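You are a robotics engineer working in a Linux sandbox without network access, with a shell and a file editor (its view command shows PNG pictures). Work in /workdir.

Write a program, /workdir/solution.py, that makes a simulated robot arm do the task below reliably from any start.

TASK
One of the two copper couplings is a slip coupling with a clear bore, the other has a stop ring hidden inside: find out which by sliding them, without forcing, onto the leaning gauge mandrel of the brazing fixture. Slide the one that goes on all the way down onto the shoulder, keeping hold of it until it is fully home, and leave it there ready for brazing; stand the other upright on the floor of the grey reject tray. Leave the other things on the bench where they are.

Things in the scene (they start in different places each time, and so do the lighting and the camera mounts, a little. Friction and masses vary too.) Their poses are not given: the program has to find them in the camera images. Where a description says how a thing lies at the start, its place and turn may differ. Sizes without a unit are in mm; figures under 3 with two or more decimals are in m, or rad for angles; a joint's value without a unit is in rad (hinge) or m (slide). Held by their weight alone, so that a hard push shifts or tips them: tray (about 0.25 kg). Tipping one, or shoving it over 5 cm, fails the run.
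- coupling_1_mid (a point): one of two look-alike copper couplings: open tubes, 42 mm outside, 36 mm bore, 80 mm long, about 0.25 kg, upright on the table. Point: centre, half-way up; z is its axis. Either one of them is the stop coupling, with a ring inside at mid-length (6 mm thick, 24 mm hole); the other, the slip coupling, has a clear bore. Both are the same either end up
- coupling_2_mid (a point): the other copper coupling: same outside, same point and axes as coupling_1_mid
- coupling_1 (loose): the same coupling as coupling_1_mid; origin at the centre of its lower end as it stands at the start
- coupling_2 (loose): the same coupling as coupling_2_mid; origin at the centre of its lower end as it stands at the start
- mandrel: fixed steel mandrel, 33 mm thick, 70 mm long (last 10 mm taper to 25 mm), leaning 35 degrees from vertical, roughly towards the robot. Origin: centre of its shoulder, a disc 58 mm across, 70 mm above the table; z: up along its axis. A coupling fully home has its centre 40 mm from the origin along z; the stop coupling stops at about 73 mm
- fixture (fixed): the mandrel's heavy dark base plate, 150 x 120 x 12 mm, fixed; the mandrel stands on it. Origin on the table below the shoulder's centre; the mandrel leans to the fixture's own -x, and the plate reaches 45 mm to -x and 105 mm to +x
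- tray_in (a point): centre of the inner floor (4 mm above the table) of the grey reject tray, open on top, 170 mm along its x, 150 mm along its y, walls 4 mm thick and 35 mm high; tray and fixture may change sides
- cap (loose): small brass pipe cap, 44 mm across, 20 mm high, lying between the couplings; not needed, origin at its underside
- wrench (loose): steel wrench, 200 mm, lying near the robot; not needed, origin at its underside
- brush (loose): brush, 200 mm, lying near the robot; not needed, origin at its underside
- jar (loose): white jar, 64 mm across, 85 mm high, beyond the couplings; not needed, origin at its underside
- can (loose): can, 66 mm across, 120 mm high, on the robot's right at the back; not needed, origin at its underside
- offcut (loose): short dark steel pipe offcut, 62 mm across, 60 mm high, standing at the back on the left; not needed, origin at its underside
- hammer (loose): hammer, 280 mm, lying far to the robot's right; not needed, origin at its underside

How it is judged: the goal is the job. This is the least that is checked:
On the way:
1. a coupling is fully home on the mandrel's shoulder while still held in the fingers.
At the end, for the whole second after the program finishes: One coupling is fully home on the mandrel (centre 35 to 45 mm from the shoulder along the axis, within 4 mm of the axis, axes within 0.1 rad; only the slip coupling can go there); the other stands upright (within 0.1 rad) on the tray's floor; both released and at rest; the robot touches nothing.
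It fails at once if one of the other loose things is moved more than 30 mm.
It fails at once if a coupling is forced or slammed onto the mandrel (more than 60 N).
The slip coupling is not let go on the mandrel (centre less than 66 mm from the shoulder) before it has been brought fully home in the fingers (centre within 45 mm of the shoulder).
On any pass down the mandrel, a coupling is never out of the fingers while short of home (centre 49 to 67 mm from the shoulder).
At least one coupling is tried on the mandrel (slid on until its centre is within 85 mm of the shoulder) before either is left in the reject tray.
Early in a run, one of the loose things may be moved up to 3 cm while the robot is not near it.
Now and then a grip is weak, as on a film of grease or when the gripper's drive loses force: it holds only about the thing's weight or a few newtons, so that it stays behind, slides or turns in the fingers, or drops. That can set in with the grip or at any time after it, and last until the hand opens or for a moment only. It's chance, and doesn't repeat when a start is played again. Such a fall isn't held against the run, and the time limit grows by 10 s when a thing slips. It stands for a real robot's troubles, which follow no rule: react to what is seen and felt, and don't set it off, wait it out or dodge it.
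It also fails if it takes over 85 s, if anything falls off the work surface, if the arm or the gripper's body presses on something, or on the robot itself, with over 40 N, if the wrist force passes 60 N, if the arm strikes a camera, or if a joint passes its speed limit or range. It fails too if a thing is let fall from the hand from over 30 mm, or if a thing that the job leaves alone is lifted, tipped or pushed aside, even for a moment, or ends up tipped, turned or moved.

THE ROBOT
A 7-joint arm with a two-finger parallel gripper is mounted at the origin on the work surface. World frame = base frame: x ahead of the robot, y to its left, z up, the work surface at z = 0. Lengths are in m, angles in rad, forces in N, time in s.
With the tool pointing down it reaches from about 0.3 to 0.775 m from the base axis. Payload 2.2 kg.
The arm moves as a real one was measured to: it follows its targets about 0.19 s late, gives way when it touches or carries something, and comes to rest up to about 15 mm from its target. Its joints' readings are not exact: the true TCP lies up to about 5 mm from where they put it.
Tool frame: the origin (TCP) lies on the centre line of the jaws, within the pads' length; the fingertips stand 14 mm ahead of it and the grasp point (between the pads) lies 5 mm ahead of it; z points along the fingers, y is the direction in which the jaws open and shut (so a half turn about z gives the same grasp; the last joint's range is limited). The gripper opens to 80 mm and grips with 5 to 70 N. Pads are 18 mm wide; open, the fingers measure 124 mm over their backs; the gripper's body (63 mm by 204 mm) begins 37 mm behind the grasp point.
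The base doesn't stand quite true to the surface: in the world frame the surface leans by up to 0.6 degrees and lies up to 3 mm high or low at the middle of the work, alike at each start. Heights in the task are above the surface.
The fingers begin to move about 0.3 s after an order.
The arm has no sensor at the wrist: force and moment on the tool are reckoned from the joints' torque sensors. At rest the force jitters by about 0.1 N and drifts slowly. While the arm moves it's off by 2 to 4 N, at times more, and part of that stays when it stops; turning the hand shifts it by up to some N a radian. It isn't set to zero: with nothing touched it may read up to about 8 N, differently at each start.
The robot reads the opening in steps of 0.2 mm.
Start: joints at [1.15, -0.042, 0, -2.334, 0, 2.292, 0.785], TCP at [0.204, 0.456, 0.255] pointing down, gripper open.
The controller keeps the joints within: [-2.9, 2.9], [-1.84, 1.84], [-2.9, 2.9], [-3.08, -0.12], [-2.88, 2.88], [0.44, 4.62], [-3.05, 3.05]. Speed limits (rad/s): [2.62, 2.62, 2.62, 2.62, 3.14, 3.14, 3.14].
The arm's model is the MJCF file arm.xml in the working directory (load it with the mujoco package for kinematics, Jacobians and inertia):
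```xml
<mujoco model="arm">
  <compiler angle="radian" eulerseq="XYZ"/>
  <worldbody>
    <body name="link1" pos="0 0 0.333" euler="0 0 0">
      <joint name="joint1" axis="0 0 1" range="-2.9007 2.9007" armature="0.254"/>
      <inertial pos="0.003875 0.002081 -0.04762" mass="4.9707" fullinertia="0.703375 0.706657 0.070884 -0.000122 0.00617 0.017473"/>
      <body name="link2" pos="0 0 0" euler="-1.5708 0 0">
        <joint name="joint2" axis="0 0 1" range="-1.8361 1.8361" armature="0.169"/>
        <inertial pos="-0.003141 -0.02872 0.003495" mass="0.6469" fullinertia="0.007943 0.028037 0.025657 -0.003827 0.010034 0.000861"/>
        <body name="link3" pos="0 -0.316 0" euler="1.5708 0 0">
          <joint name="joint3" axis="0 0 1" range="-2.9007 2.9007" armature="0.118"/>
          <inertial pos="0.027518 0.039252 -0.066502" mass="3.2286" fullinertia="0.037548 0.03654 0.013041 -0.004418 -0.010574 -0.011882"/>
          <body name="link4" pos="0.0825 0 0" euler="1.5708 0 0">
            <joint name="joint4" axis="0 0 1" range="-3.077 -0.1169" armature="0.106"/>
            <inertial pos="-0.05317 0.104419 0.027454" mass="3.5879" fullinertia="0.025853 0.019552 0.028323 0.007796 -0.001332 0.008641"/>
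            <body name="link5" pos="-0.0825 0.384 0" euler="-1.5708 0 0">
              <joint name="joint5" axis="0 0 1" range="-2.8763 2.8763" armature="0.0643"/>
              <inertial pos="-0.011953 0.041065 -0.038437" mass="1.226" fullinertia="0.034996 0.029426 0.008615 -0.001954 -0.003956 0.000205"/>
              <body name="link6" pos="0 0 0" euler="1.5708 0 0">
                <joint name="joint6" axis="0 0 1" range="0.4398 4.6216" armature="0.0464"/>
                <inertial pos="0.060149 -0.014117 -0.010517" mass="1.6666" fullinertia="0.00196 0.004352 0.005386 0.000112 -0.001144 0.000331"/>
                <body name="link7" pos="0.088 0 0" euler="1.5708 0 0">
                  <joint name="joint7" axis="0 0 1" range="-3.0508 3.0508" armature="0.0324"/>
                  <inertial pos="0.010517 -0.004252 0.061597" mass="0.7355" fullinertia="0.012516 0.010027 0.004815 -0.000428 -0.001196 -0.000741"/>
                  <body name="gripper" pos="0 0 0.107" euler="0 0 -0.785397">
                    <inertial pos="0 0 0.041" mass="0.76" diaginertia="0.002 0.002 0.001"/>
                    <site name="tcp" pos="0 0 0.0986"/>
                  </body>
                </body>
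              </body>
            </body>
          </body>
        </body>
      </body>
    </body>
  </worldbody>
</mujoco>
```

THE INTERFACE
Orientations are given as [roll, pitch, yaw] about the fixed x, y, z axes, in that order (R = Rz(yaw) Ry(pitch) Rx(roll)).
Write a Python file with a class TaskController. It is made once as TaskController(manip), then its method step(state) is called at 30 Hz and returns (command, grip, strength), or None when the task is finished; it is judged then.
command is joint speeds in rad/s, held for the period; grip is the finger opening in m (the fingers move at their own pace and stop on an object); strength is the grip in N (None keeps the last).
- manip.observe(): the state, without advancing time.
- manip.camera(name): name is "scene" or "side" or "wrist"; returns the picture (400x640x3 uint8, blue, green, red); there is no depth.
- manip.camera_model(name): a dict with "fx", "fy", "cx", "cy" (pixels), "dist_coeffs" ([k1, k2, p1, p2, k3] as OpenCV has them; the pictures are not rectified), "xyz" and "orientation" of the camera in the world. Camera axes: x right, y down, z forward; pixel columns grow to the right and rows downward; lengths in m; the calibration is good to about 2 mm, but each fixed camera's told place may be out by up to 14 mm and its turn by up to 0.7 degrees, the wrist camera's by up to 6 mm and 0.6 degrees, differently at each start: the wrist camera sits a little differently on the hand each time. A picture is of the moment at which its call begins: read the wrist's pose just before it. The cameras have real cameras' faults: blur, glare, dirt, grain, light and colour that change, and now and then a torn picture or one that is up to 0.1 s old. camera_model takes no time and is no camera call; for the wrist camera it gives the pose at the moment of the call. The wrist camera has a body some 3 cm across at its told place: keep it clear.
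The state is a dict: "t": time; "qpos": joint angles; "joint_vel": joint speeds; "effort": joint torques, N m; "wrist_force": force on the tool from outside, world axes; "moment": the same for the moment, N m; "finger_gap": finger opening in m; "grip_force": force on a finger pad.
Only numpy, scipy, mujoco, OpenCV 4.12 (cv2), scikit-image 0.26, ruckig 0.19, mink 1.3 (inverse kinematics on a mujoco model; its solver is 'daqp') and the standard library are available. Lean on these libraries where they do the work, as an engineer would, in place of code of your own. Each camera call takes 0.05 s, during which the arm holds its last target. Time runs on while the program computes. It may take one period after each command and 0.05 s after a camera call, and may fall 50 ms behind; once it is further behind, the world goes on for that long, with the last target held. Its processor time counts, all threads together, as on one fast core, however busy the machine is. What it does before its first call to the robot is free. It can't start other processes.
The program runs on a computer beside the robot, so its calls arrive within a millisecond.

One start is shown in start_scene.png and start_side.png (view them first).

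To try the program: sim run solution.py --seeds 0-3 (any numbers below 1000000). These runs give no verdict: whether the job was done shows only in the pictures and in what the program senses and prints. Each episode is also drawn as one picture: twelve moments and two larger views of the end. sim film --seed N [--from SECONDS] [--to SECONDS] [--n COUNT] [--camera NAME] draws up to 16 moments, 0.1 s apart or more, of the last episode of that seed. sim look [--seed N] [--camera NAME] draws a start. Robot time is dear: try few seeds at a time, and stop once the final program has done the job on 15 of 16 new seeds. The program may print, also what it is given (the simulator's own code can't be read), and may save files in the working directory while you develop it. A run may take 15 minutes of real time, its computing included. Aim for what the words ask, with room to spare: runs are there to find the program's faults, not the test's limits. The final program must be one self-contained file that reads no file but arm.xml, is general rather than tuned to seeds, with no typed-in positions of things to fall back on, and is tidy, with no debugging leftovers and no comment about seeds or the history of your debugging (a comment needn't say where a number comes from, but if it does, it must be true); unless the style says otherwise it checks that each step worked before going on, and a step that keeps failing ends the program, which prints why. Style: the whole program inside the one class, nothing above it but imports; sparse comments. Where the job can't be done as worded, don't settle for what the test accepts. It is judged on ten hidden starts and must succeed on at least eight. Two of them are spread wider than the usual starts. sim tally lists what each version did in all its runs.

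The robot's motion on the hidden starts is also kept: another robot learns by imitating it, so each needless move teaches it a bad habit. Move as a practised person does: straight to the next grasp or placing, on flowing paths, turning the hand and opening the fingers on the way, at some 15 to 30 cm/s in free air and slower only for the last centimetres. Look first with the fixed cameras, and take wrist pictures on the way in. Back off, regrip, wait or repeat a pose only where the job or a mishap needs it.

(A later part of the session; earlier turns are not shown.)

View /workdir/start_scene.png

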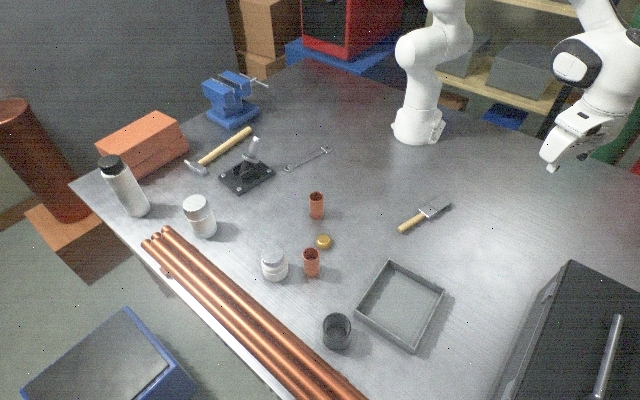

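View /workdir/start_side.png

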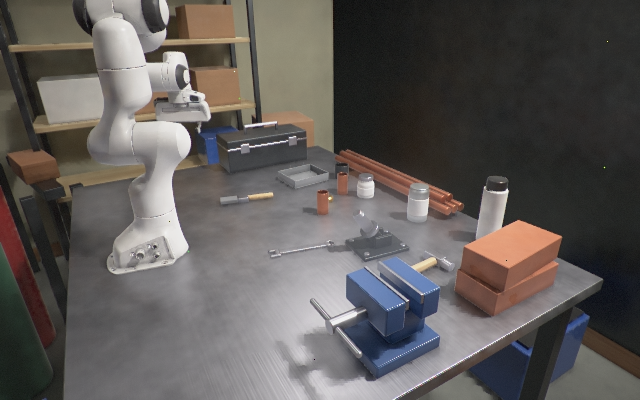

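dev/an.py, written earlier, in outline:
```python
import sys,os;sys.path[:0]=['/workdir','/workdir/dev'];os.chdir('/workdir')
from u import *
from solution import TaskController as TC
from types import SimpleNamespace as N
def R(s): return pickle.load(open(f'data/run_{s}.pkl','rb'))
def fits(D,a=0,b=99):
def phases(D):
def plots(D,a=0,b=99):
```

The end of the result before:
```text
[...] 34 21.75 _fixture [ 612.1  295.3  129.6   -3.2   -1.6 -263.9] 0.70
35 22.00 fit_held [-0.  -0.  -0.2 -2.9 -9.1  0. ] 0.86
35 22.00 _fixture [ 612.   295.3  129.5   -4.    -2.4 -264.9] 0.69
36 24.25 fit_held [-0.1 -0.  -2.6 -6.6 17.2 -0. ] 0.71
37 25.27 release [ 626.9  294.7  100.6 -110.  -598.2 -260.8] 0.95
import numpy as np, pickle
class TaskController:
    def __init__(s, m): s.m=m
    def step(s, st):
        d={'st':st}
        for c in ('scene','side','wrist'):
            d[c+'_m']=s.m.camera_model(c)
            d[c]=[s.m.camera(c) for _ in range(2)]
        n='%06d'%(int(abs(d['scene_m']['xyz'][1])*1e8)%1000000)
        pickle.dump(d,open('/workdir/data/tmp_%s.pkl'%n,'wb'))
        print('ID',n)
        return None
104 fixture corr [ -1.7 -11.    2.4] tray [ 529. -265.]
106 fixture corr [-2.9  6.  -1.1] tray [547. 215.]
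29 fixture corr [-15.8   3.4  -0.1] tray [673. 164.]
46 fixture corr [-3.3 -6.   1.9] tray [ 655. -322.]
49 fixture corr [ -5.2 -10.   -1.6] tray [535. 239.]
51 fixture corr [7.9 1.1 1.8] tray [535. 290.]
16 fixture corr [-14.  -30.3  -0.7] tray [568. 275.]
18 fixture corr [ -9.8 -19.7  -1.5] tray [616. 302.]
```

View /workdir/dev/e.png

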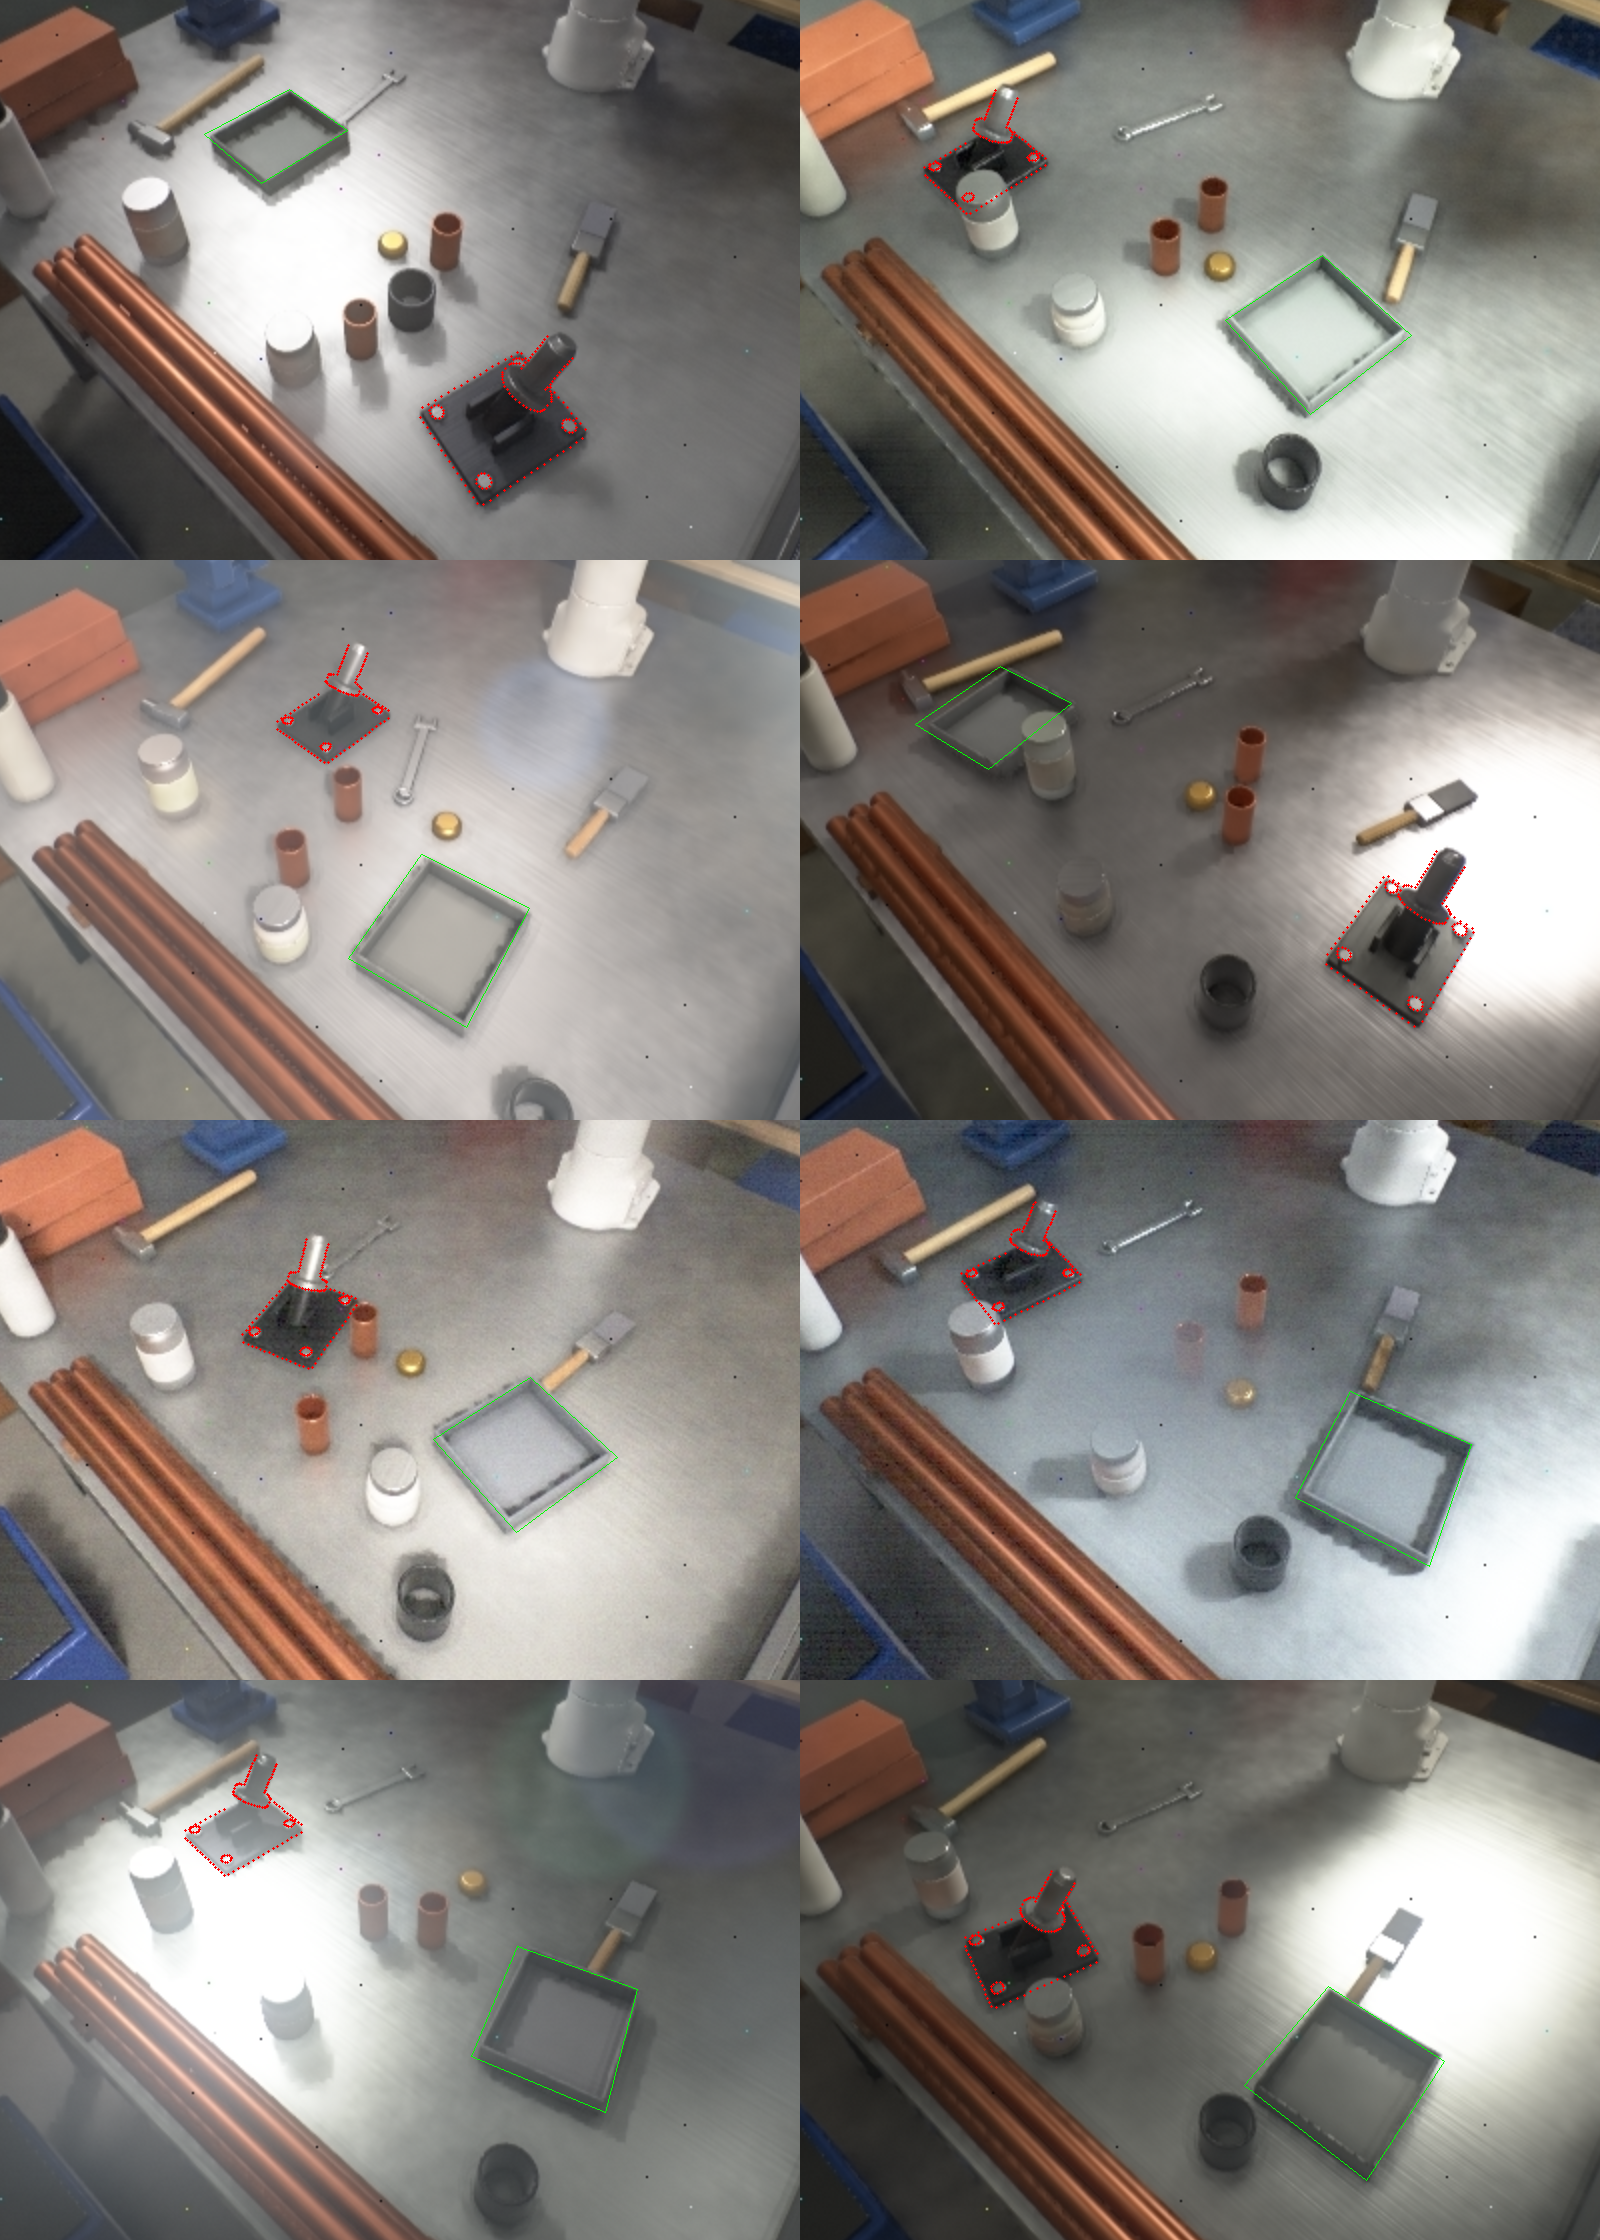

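```bash
cd /workdir && ls pics | grep '_10[0-9].png'; sim tally; python - <<'E'
import cv2,glob,numpy as np
o=[]
for f in sorted(glob.glob('pics/film_*_106.png')):
    im=cv2.imread(f);t=[im[r*225:(r+1)*225,c*300:(c+1)*300] for r in range(3) for c in range(4)]
    o.append(np.hstack([cv2.resize(t[k][100:190,130:230],None,fx=3,fy=3,interpolation=cv2.INTER_CUBIC) for k in (0,1,2,3,5,8,11)]+[cv2.resize(im[675:,:600],(360,270))]))
for s in (102,107):
    im=cv2.imread(glob.glob(f'pics/film_*_{s}.png')[0]);t=[im[r*225:(r+1)*225,c*300:(c+1)*300] for r in range(3) for c in range(4)]
    o.append(np.hstack([cv2.resize(t[k][55:145,70:170],None,fx=3,fy=3,interpolation=cv2.INTER_CUBIC) for k in (0,1,2,3,5,8,11)]+[cv2.resize(im[675:,:600],(360,270))]))
cv2.imwrite('dev/e.png',np.vstack(o))
E
```

View /workdir/dev/e.png

```text
film_100_100.png
film_100_101.png
film_100_102.png
film_100_103.png
film_104_104.png
film_104_105.png
film_104_106.png
film_104_107.png
film_106_104.png
film_106_106.png
version 1, dev/grab.py: 2 runs, on seeds 0-1; peak wrist force 0 N, highest fall 0 mm, largest shift of a thing to be left alone 0 mm
version 2, dev/grab.py: 64 runs, on seeds 0-63; peak wrist force 0 N, highest fall 0 mm, largest shift of a thing to be left alone 0 mm
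version 3, dev/fly.py: 2 runs, on seeds 0-1; peak wrist force 1 N, highest fall 0 mm, largest shift of a thing to be left alone 0 mm
version 4, dev/wrap.py: 18 runs, on seeds 0-1,5,7-8,12,16,18-21,29,46,49,51,104,106; peak wrist force 40 N, highest fall 0 mm, largest shift of a thing to be left alone 0 mm
version 5, dev/drop.py: 8 runs, on seeds 0-5,9,12; peak wrist force 42 N, highest fall 104 mm, largest shift of a thing to be left alone 114 mm
version 6, dev/weak.py: 2 runs, on seeds 16,18; peak wrist force 15 N, highest fall 0 mm, largest shift of a thing to be left alone 0 mm
version 7, dev/weak.py: 2 runs, on seeds 16,18; peak wrist force 18 N, highest fall 2 mm, largest shift of a thing to be left alone 0 mm
version 8, solution.py as it stands: 8 runs, on seeds 100-107; peak wrist force 18 N, highest fall 0 mm, largest shift of a thing to be left alone 0 mm
```

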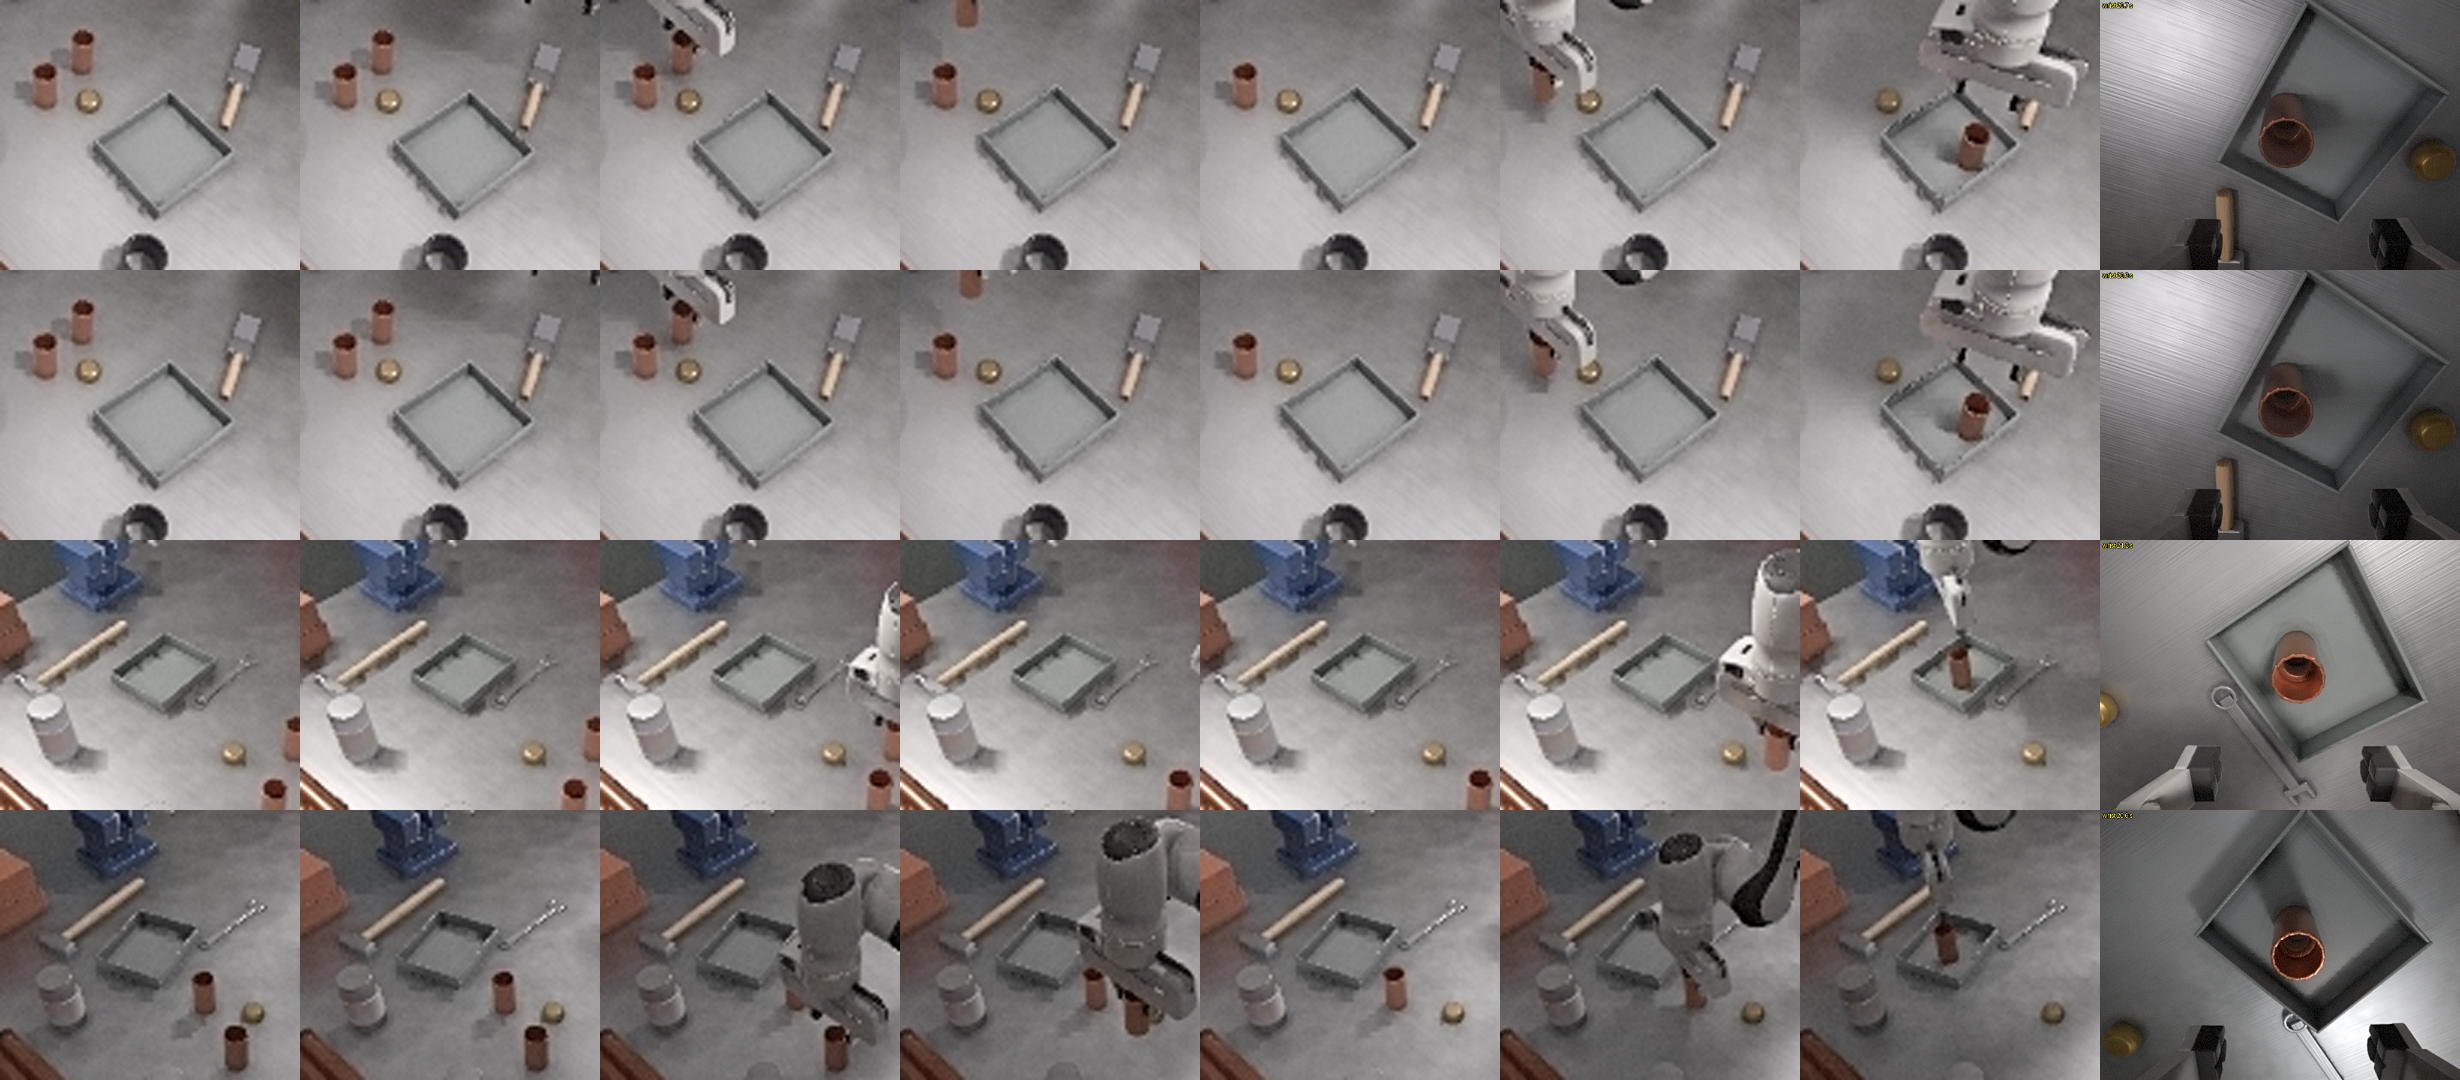

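```bash
cd /workdir/dev && cat > tw.py <<'E'
from an import *
import time
def outline(eye):
    rows=[]
    for hx,hy,z in ((0.089,0.079,0.035),(0.085,0.075,0.035),(0.085,0.075,0.004)):
        corners=np.array([[hx,hy,z],[-hx,hy,z],[-hx,-hy,z],[hx,-hy,z]])
        for a,b in zip(corners,np.roll(corners,-1,0)):
            out=np.sign([b[1]-a[1],a[0]-b[0],0])
            if z>0.03 or out@(eye-a)<0: rows.append(c.line(a,b,out,0,10))
    return np.vstack(rows)
r=np.random.default_rng(0);o=[]
for s in (104,106,29,46,49,51,16,0,1,5,7,8,12,19,20,21):
    D=R(s);t,n,im,lens,pose,hand=[p for p in D['pics'] if p[1]=='scene'][0];v=c.develop(im,lens,pose);f=c.find_fixture(v);T=c.find_tray(v,f)
    T[:2,3]+=(D['log'][-1]['fix']-f)[:2,3];first=True
    for k,(t,n,im,lens,pose,hand) in enumerate(D['pics']):
        l=min(D['log'],key=lambda l:abs(l['t']-t))
        if n!='wrist' or not l['ph'].startswith('set_down') or l['held'] is None: continue
        x,y,z=c.apply(np.linalg.inv(pose),T[:3,3])
        if abs(x)>.65*z or abs(y)>.42*z: continue
        v=c.develop(im,lens,pose);res=[]
        for j in range(5):
            a=r.uniform(0,7);g=c.pose([.035*np.cos(a)*(j>0),.035*np.sin(a)*(j>0),0])@T;t0=time.process_time()
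            p,q=c.fit(v,'grey',outline,g,[.03,.03,.003,.005,.005,.1],84,np.outer([-.1,0,.1],[0,0,0,0,0,1]),lambda p:c.hidden(p,pose[:3,3],hand@l['held'],.023,-.042,.04))
            res.append([*(p-T)[:2,3]*1e3,q*100])
            if j==0 and first:
                first=False;im=im.copy()
                for u in c.trace(v,outline,p)[1]: cv2.circle(im,tuple(u.astype(int)),2,(0,255,0),-1)
                o.append(im)
        print(s,'%.1f'%t,l['ph'][9:].ljust(7),'%.2f %.0fms'%(z,(time.process_time()-t0)*1e3),*np.round(res).astype(int))
cv2.imwrite('dev/e.png',grid(o,4))
E
python tw.py
cat > cl.py <<'E'
from an import *
import time,itertools
o=[];Z=[]
for s in range(64):
    d=L(s);m=d['scene_m'];v=c.develop(d['scene'][0],m,c.pose(m['xyz'],m['orientation']));m=d['side_m'];w=c.develop(d['side'][0],m,c.pose(m['xyz'],m['orientation']))
    C=c.find_couplings([v,w]);im=cv2.resize(d['scene'][0],None,fx=1.5,fy=1.5);t0=time.process_time();F=[]
    for h in (.06,.085,.12):
        ol=lambda eye:c.cylinder(eye,.032,0,h,0,12,10)
        for x,y in itertools.product((.5,.62,.74),np.arange(-.36,.4,.12)):
            p,q=c.fit(v,'grey',ol,c.pose((x,y,0)),[.05,.05]+[1e-4]*4,27);F.append((q,h,p))
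    t=time.process_time()-t0;keep=[]
    for q,h,p in sorted(F,key=lambda f:-f[0]):
        if q>.55 and all(np.linalg.norm(p[:3,3]-k[2][:3,3])>.06 for k in keep): keep.append((q,h,p))
    for q,h,p in keep:
        U=c.trace(v,lambda eye:c.cylinder(eye,.032,0,h,0,12,10),p)[1]*1.5
        for u in U: cv2.circle(im,tuple(u.astype(int)),1,(0,255,0),-1)
        dist=min(np.linalg.norm(p[:2,3]-k[:2,3]) for k in C);Z.append((round(dist*1e3),s,h,round(q,2)))
        cv2.putText(im,'%d:%d'%(h*1e3,q*100),tuple(U.min(0).astype(int)),0,.45,(0,0,255))
    o.append(im[170:560,220:760])
print(t,[tuple(map(float,z)) for z in sorted(Z)[:25]]);cv2.imwrite('dev/b.png',grid(o[20:40],4))
E
python cl.py
```

View /workdir/dev/e.png

View /workdir/dev/b.png

```text
104 12.1 cross   0.30 13ms [-2 -8 65] [-2 -8 65] [ 7  2 43] [ 8  2 47] [ 6 -2 56]
104 12.9 travel  0.26 12ms [-6  3 73] [-6  0 73] [-9 -2 45] [-10   3  72] [-10   5  65]
106 16.2 travel  0.26 14ms [  6 -39  69] [  3 -33  55] [ 12 -40  57] [  3 -33  52] [  6 -39  67]
106 16.9         0.19 13ms [ 14 -30  55] [ 17 -44  28] [  2 -38  78] [22  8 20] [-54 -40  31]
29 22.1 travel  0.26 13ms [-2 -4 68] [  7 -10  42] [ -4 -16  58] [-6 -5 64] [-6 -5 63]
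29 22.8         0.20 13ms [-3 -2 76] [21 -4 49] [22 -4 40] [ -4 -17  62] [-9 -3 42]
46 16.4 travel  0.27 12ms [-11  18  38] [-16   6  42] [-11   5  52] [-8  0 46] [-11   1  37]
46 17.2         0.22 13ms [-28   7  40] [-22   5  55] [-3  4 32] [-4  8 35] [-24  10  47]
49 16.9 travel  0.28 12ms [ -6 -36  61] [-10 -35  70] [ -5 -36  59] [-10 -35  70] [-18 -33  71]
49 17.7         0.23 12ms [-27 -30  48] [ -5 -17  38] [-12 -28  73] [  9 -30  35] [  3 -40  26]
51 15.7 cross   0.26 12ms [ -5 -21  40] [-10   2  53] [  3 -21  52] [-4  4 37] [-10   6  62]
51 16.5         0.24 12ms [-1  0 68] [-5 -1 75] [11  4 40] [-2  5 54] [35 11 48]
16 14.8 cross   0.30 13ms [-18  -1  66] [-18  -1  66] [-4  3 54] [-15   6  62] [-20  10  64]
16 15.5 travel  0.25 13ms [-9  1 54] [-13  17  48] [ 1 21 44] [-12   9  59] [ 1 18 41]
0 15.4 cross   0.43 14ms [-2 16 56] [-1 15 54] [ 1  1 49] [ 1  3 55] [  7 -31  66]
0 16.1 cross   0.34 12ms [ -1 -28  66] [ -1 -28  66] [ -1 -12  50] [ -1 -14  44] [ -1 -28  67]
0 16.8 travel  0.27 12ms [-10 -22  48] [-10 -22  54] [-10 -22  50] [  0 -27  46] [-10 -22  48]
0 17.5         0.18 12ms [ -2 -15  38] [ -2 -50  36] [ 27 -12  36] [20 -8 48] [  1 -51  49]
1 23.5 travel  0.26 13ms [ 2  3 42] [ 7 10 41] [ 7  1 41] [ 6  1 47] [ 7 12 38]
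1 24.2         0.18 13ms [ 1  9 67] [10  4 33] [49  3 59] [31  7 37] [14 11 27]
5 17.4 cross   0.31 14ms [ -3 -19  72] [-3  3 38] [ -3 -19  72] [-3 13 52] [-3 14 45]
5 18.2 travel  0.27 13ms [-13  -5  64] [-17  -7  49] [-17  -8  61] [-10 -23  40] [ -8 -23  41]
5 18.9         0.19 12ms [ -7 -10  35] [ 10 -17  29] [ -3 -19  36] [ 3 -2 33] [ -1 -19  37]
7 13.0 cross   0.37 13ms [-1 -2 55] [-4 -3 48] [-4 -3 48] [ -1 -18  58] [-4 -3 48]
7 13.7 travel  0.29 12ms [ 5 -3 86] [ 5 -3 85] [12 -1 44] [ 5 -3 86] [ 5 -3 84]
7 14.4         0.22 13ms [ 9  0 52] [45  9 42] [11 -2 47] [19 -4 35] [ 7  1 35]
8 27.5 travel  0.25 12ms [-1 -4 49] [ -1 -11  43] [ 7 -2 52] [ -1 -11  43] [-5 -4 69]
8 28.2         0.20 12ms [-1 -3 43] [ -2 -10  40] [-7 -5 54] [-7 -1 46] [-6  1 61]
12 16.4 travel  0.26 13ms [-13   4  44] [-12   4  65] [-2  6 42] [-12   4  69] [-13   0  55]
12 23.9 cross   0.21 13ms [-13  -9  32] [10  9 37] [  1 -11  41] [-4 25 38] [  1 -10  39]
12 24.6 cross   0.29 13ms [-15  11  41] [-13  -8  50] [-5 -1 50] [-5 -4 51] [-8  4 47]
12 25.3 cross   0.26 12ms [-4  4 50] [-3  4 42] [12  8 39] [-3  4 37] [12  8 37]
12 34.3 travel  0.25 12ms [-5  5 48] [-12   3  41] [-12   3  42] [-2 -3 63] [-3 -2 56]
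12 35.0         0.20 13ms [-10   8  26] [-10   0  55] [21 18 42] [14 16 38] [-7 -5 33]
19 12.1 cross   0.35 12ms [ 2 29 33] [ 2  8 52] [ 2  8 52] [ 1 26 53] [  3 -15  73]
19 12.8 travel  0.27 13ms [-7 -7 68] [-7 -7 60] [-9 -3 44] [ 0 -2 34] [-3 -7 45]
19 13.5         0.20 12ms [-6 -4 44] [-12  -1  47] [-3 -2 44] [ -2 -13  40] [ 6  1 31]
20 17.7 travel  0.26 13ms [ -2 -13  41] [ -9 -12  53] [  3 -18  43] [-10 -16  68] [-10 -16  67]
21 17.3 travel  0.24 13ms [  3 -12  60] [  1 -24  69] [  3 -12  61] [  3 -12  60] [  3 -12  60]
21 18.0         0.21 12ms [ -1 -15  40] [ -3 -15  39] [ 10 -18  46] [  7 -12  30] [ 4 -3 59]
0.2520046570000005 [(3.0, 18.0, 0.06, 0.89), (6.0, 33.0, 0.085, 0.7), (6.0, 40.0, 0.06, 0.73), (7.0, 62.0, 0.06, 0.59), (8.0, 12.0, 0.06, 0.61), (8.0, 13.0, 0.06, 0.61), (9.0, 5.0, 0.06, 0.57), (9.0, 10.0, 0.06, 0.57), (9.0, 20.0, 0.06, 0.64), (10.0, 0.0, 0.085, 0.59), (10.0, 33.0, 0.06, 0.59), (10.0, 59.0, 0.06, 0.57), (10.0, 60.0, 0.06, 0.64), (11.0, 26.0, 0.06, 0.66), (12.0, 31.0, 0.06, 0.89), (12.0, 36.0, 0.06, 0.61), (13.0, 2.0, 0.06, 0.59), (13.0, 7.0, 0.06, 0.68), (13.0, 25.0, 0.06, 0.59), (13.0, 44.0, 0.06, 0.73), (13.0, 54.0, 0.085, 0.61), (13.0, 62.0, 0.06, 0.61), (14.0, 2.0, 0.06, 0.57), (14.0, 10.0, 0.06, 0.66), (14.0, 16.0, 0.06, 0.57)]
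```

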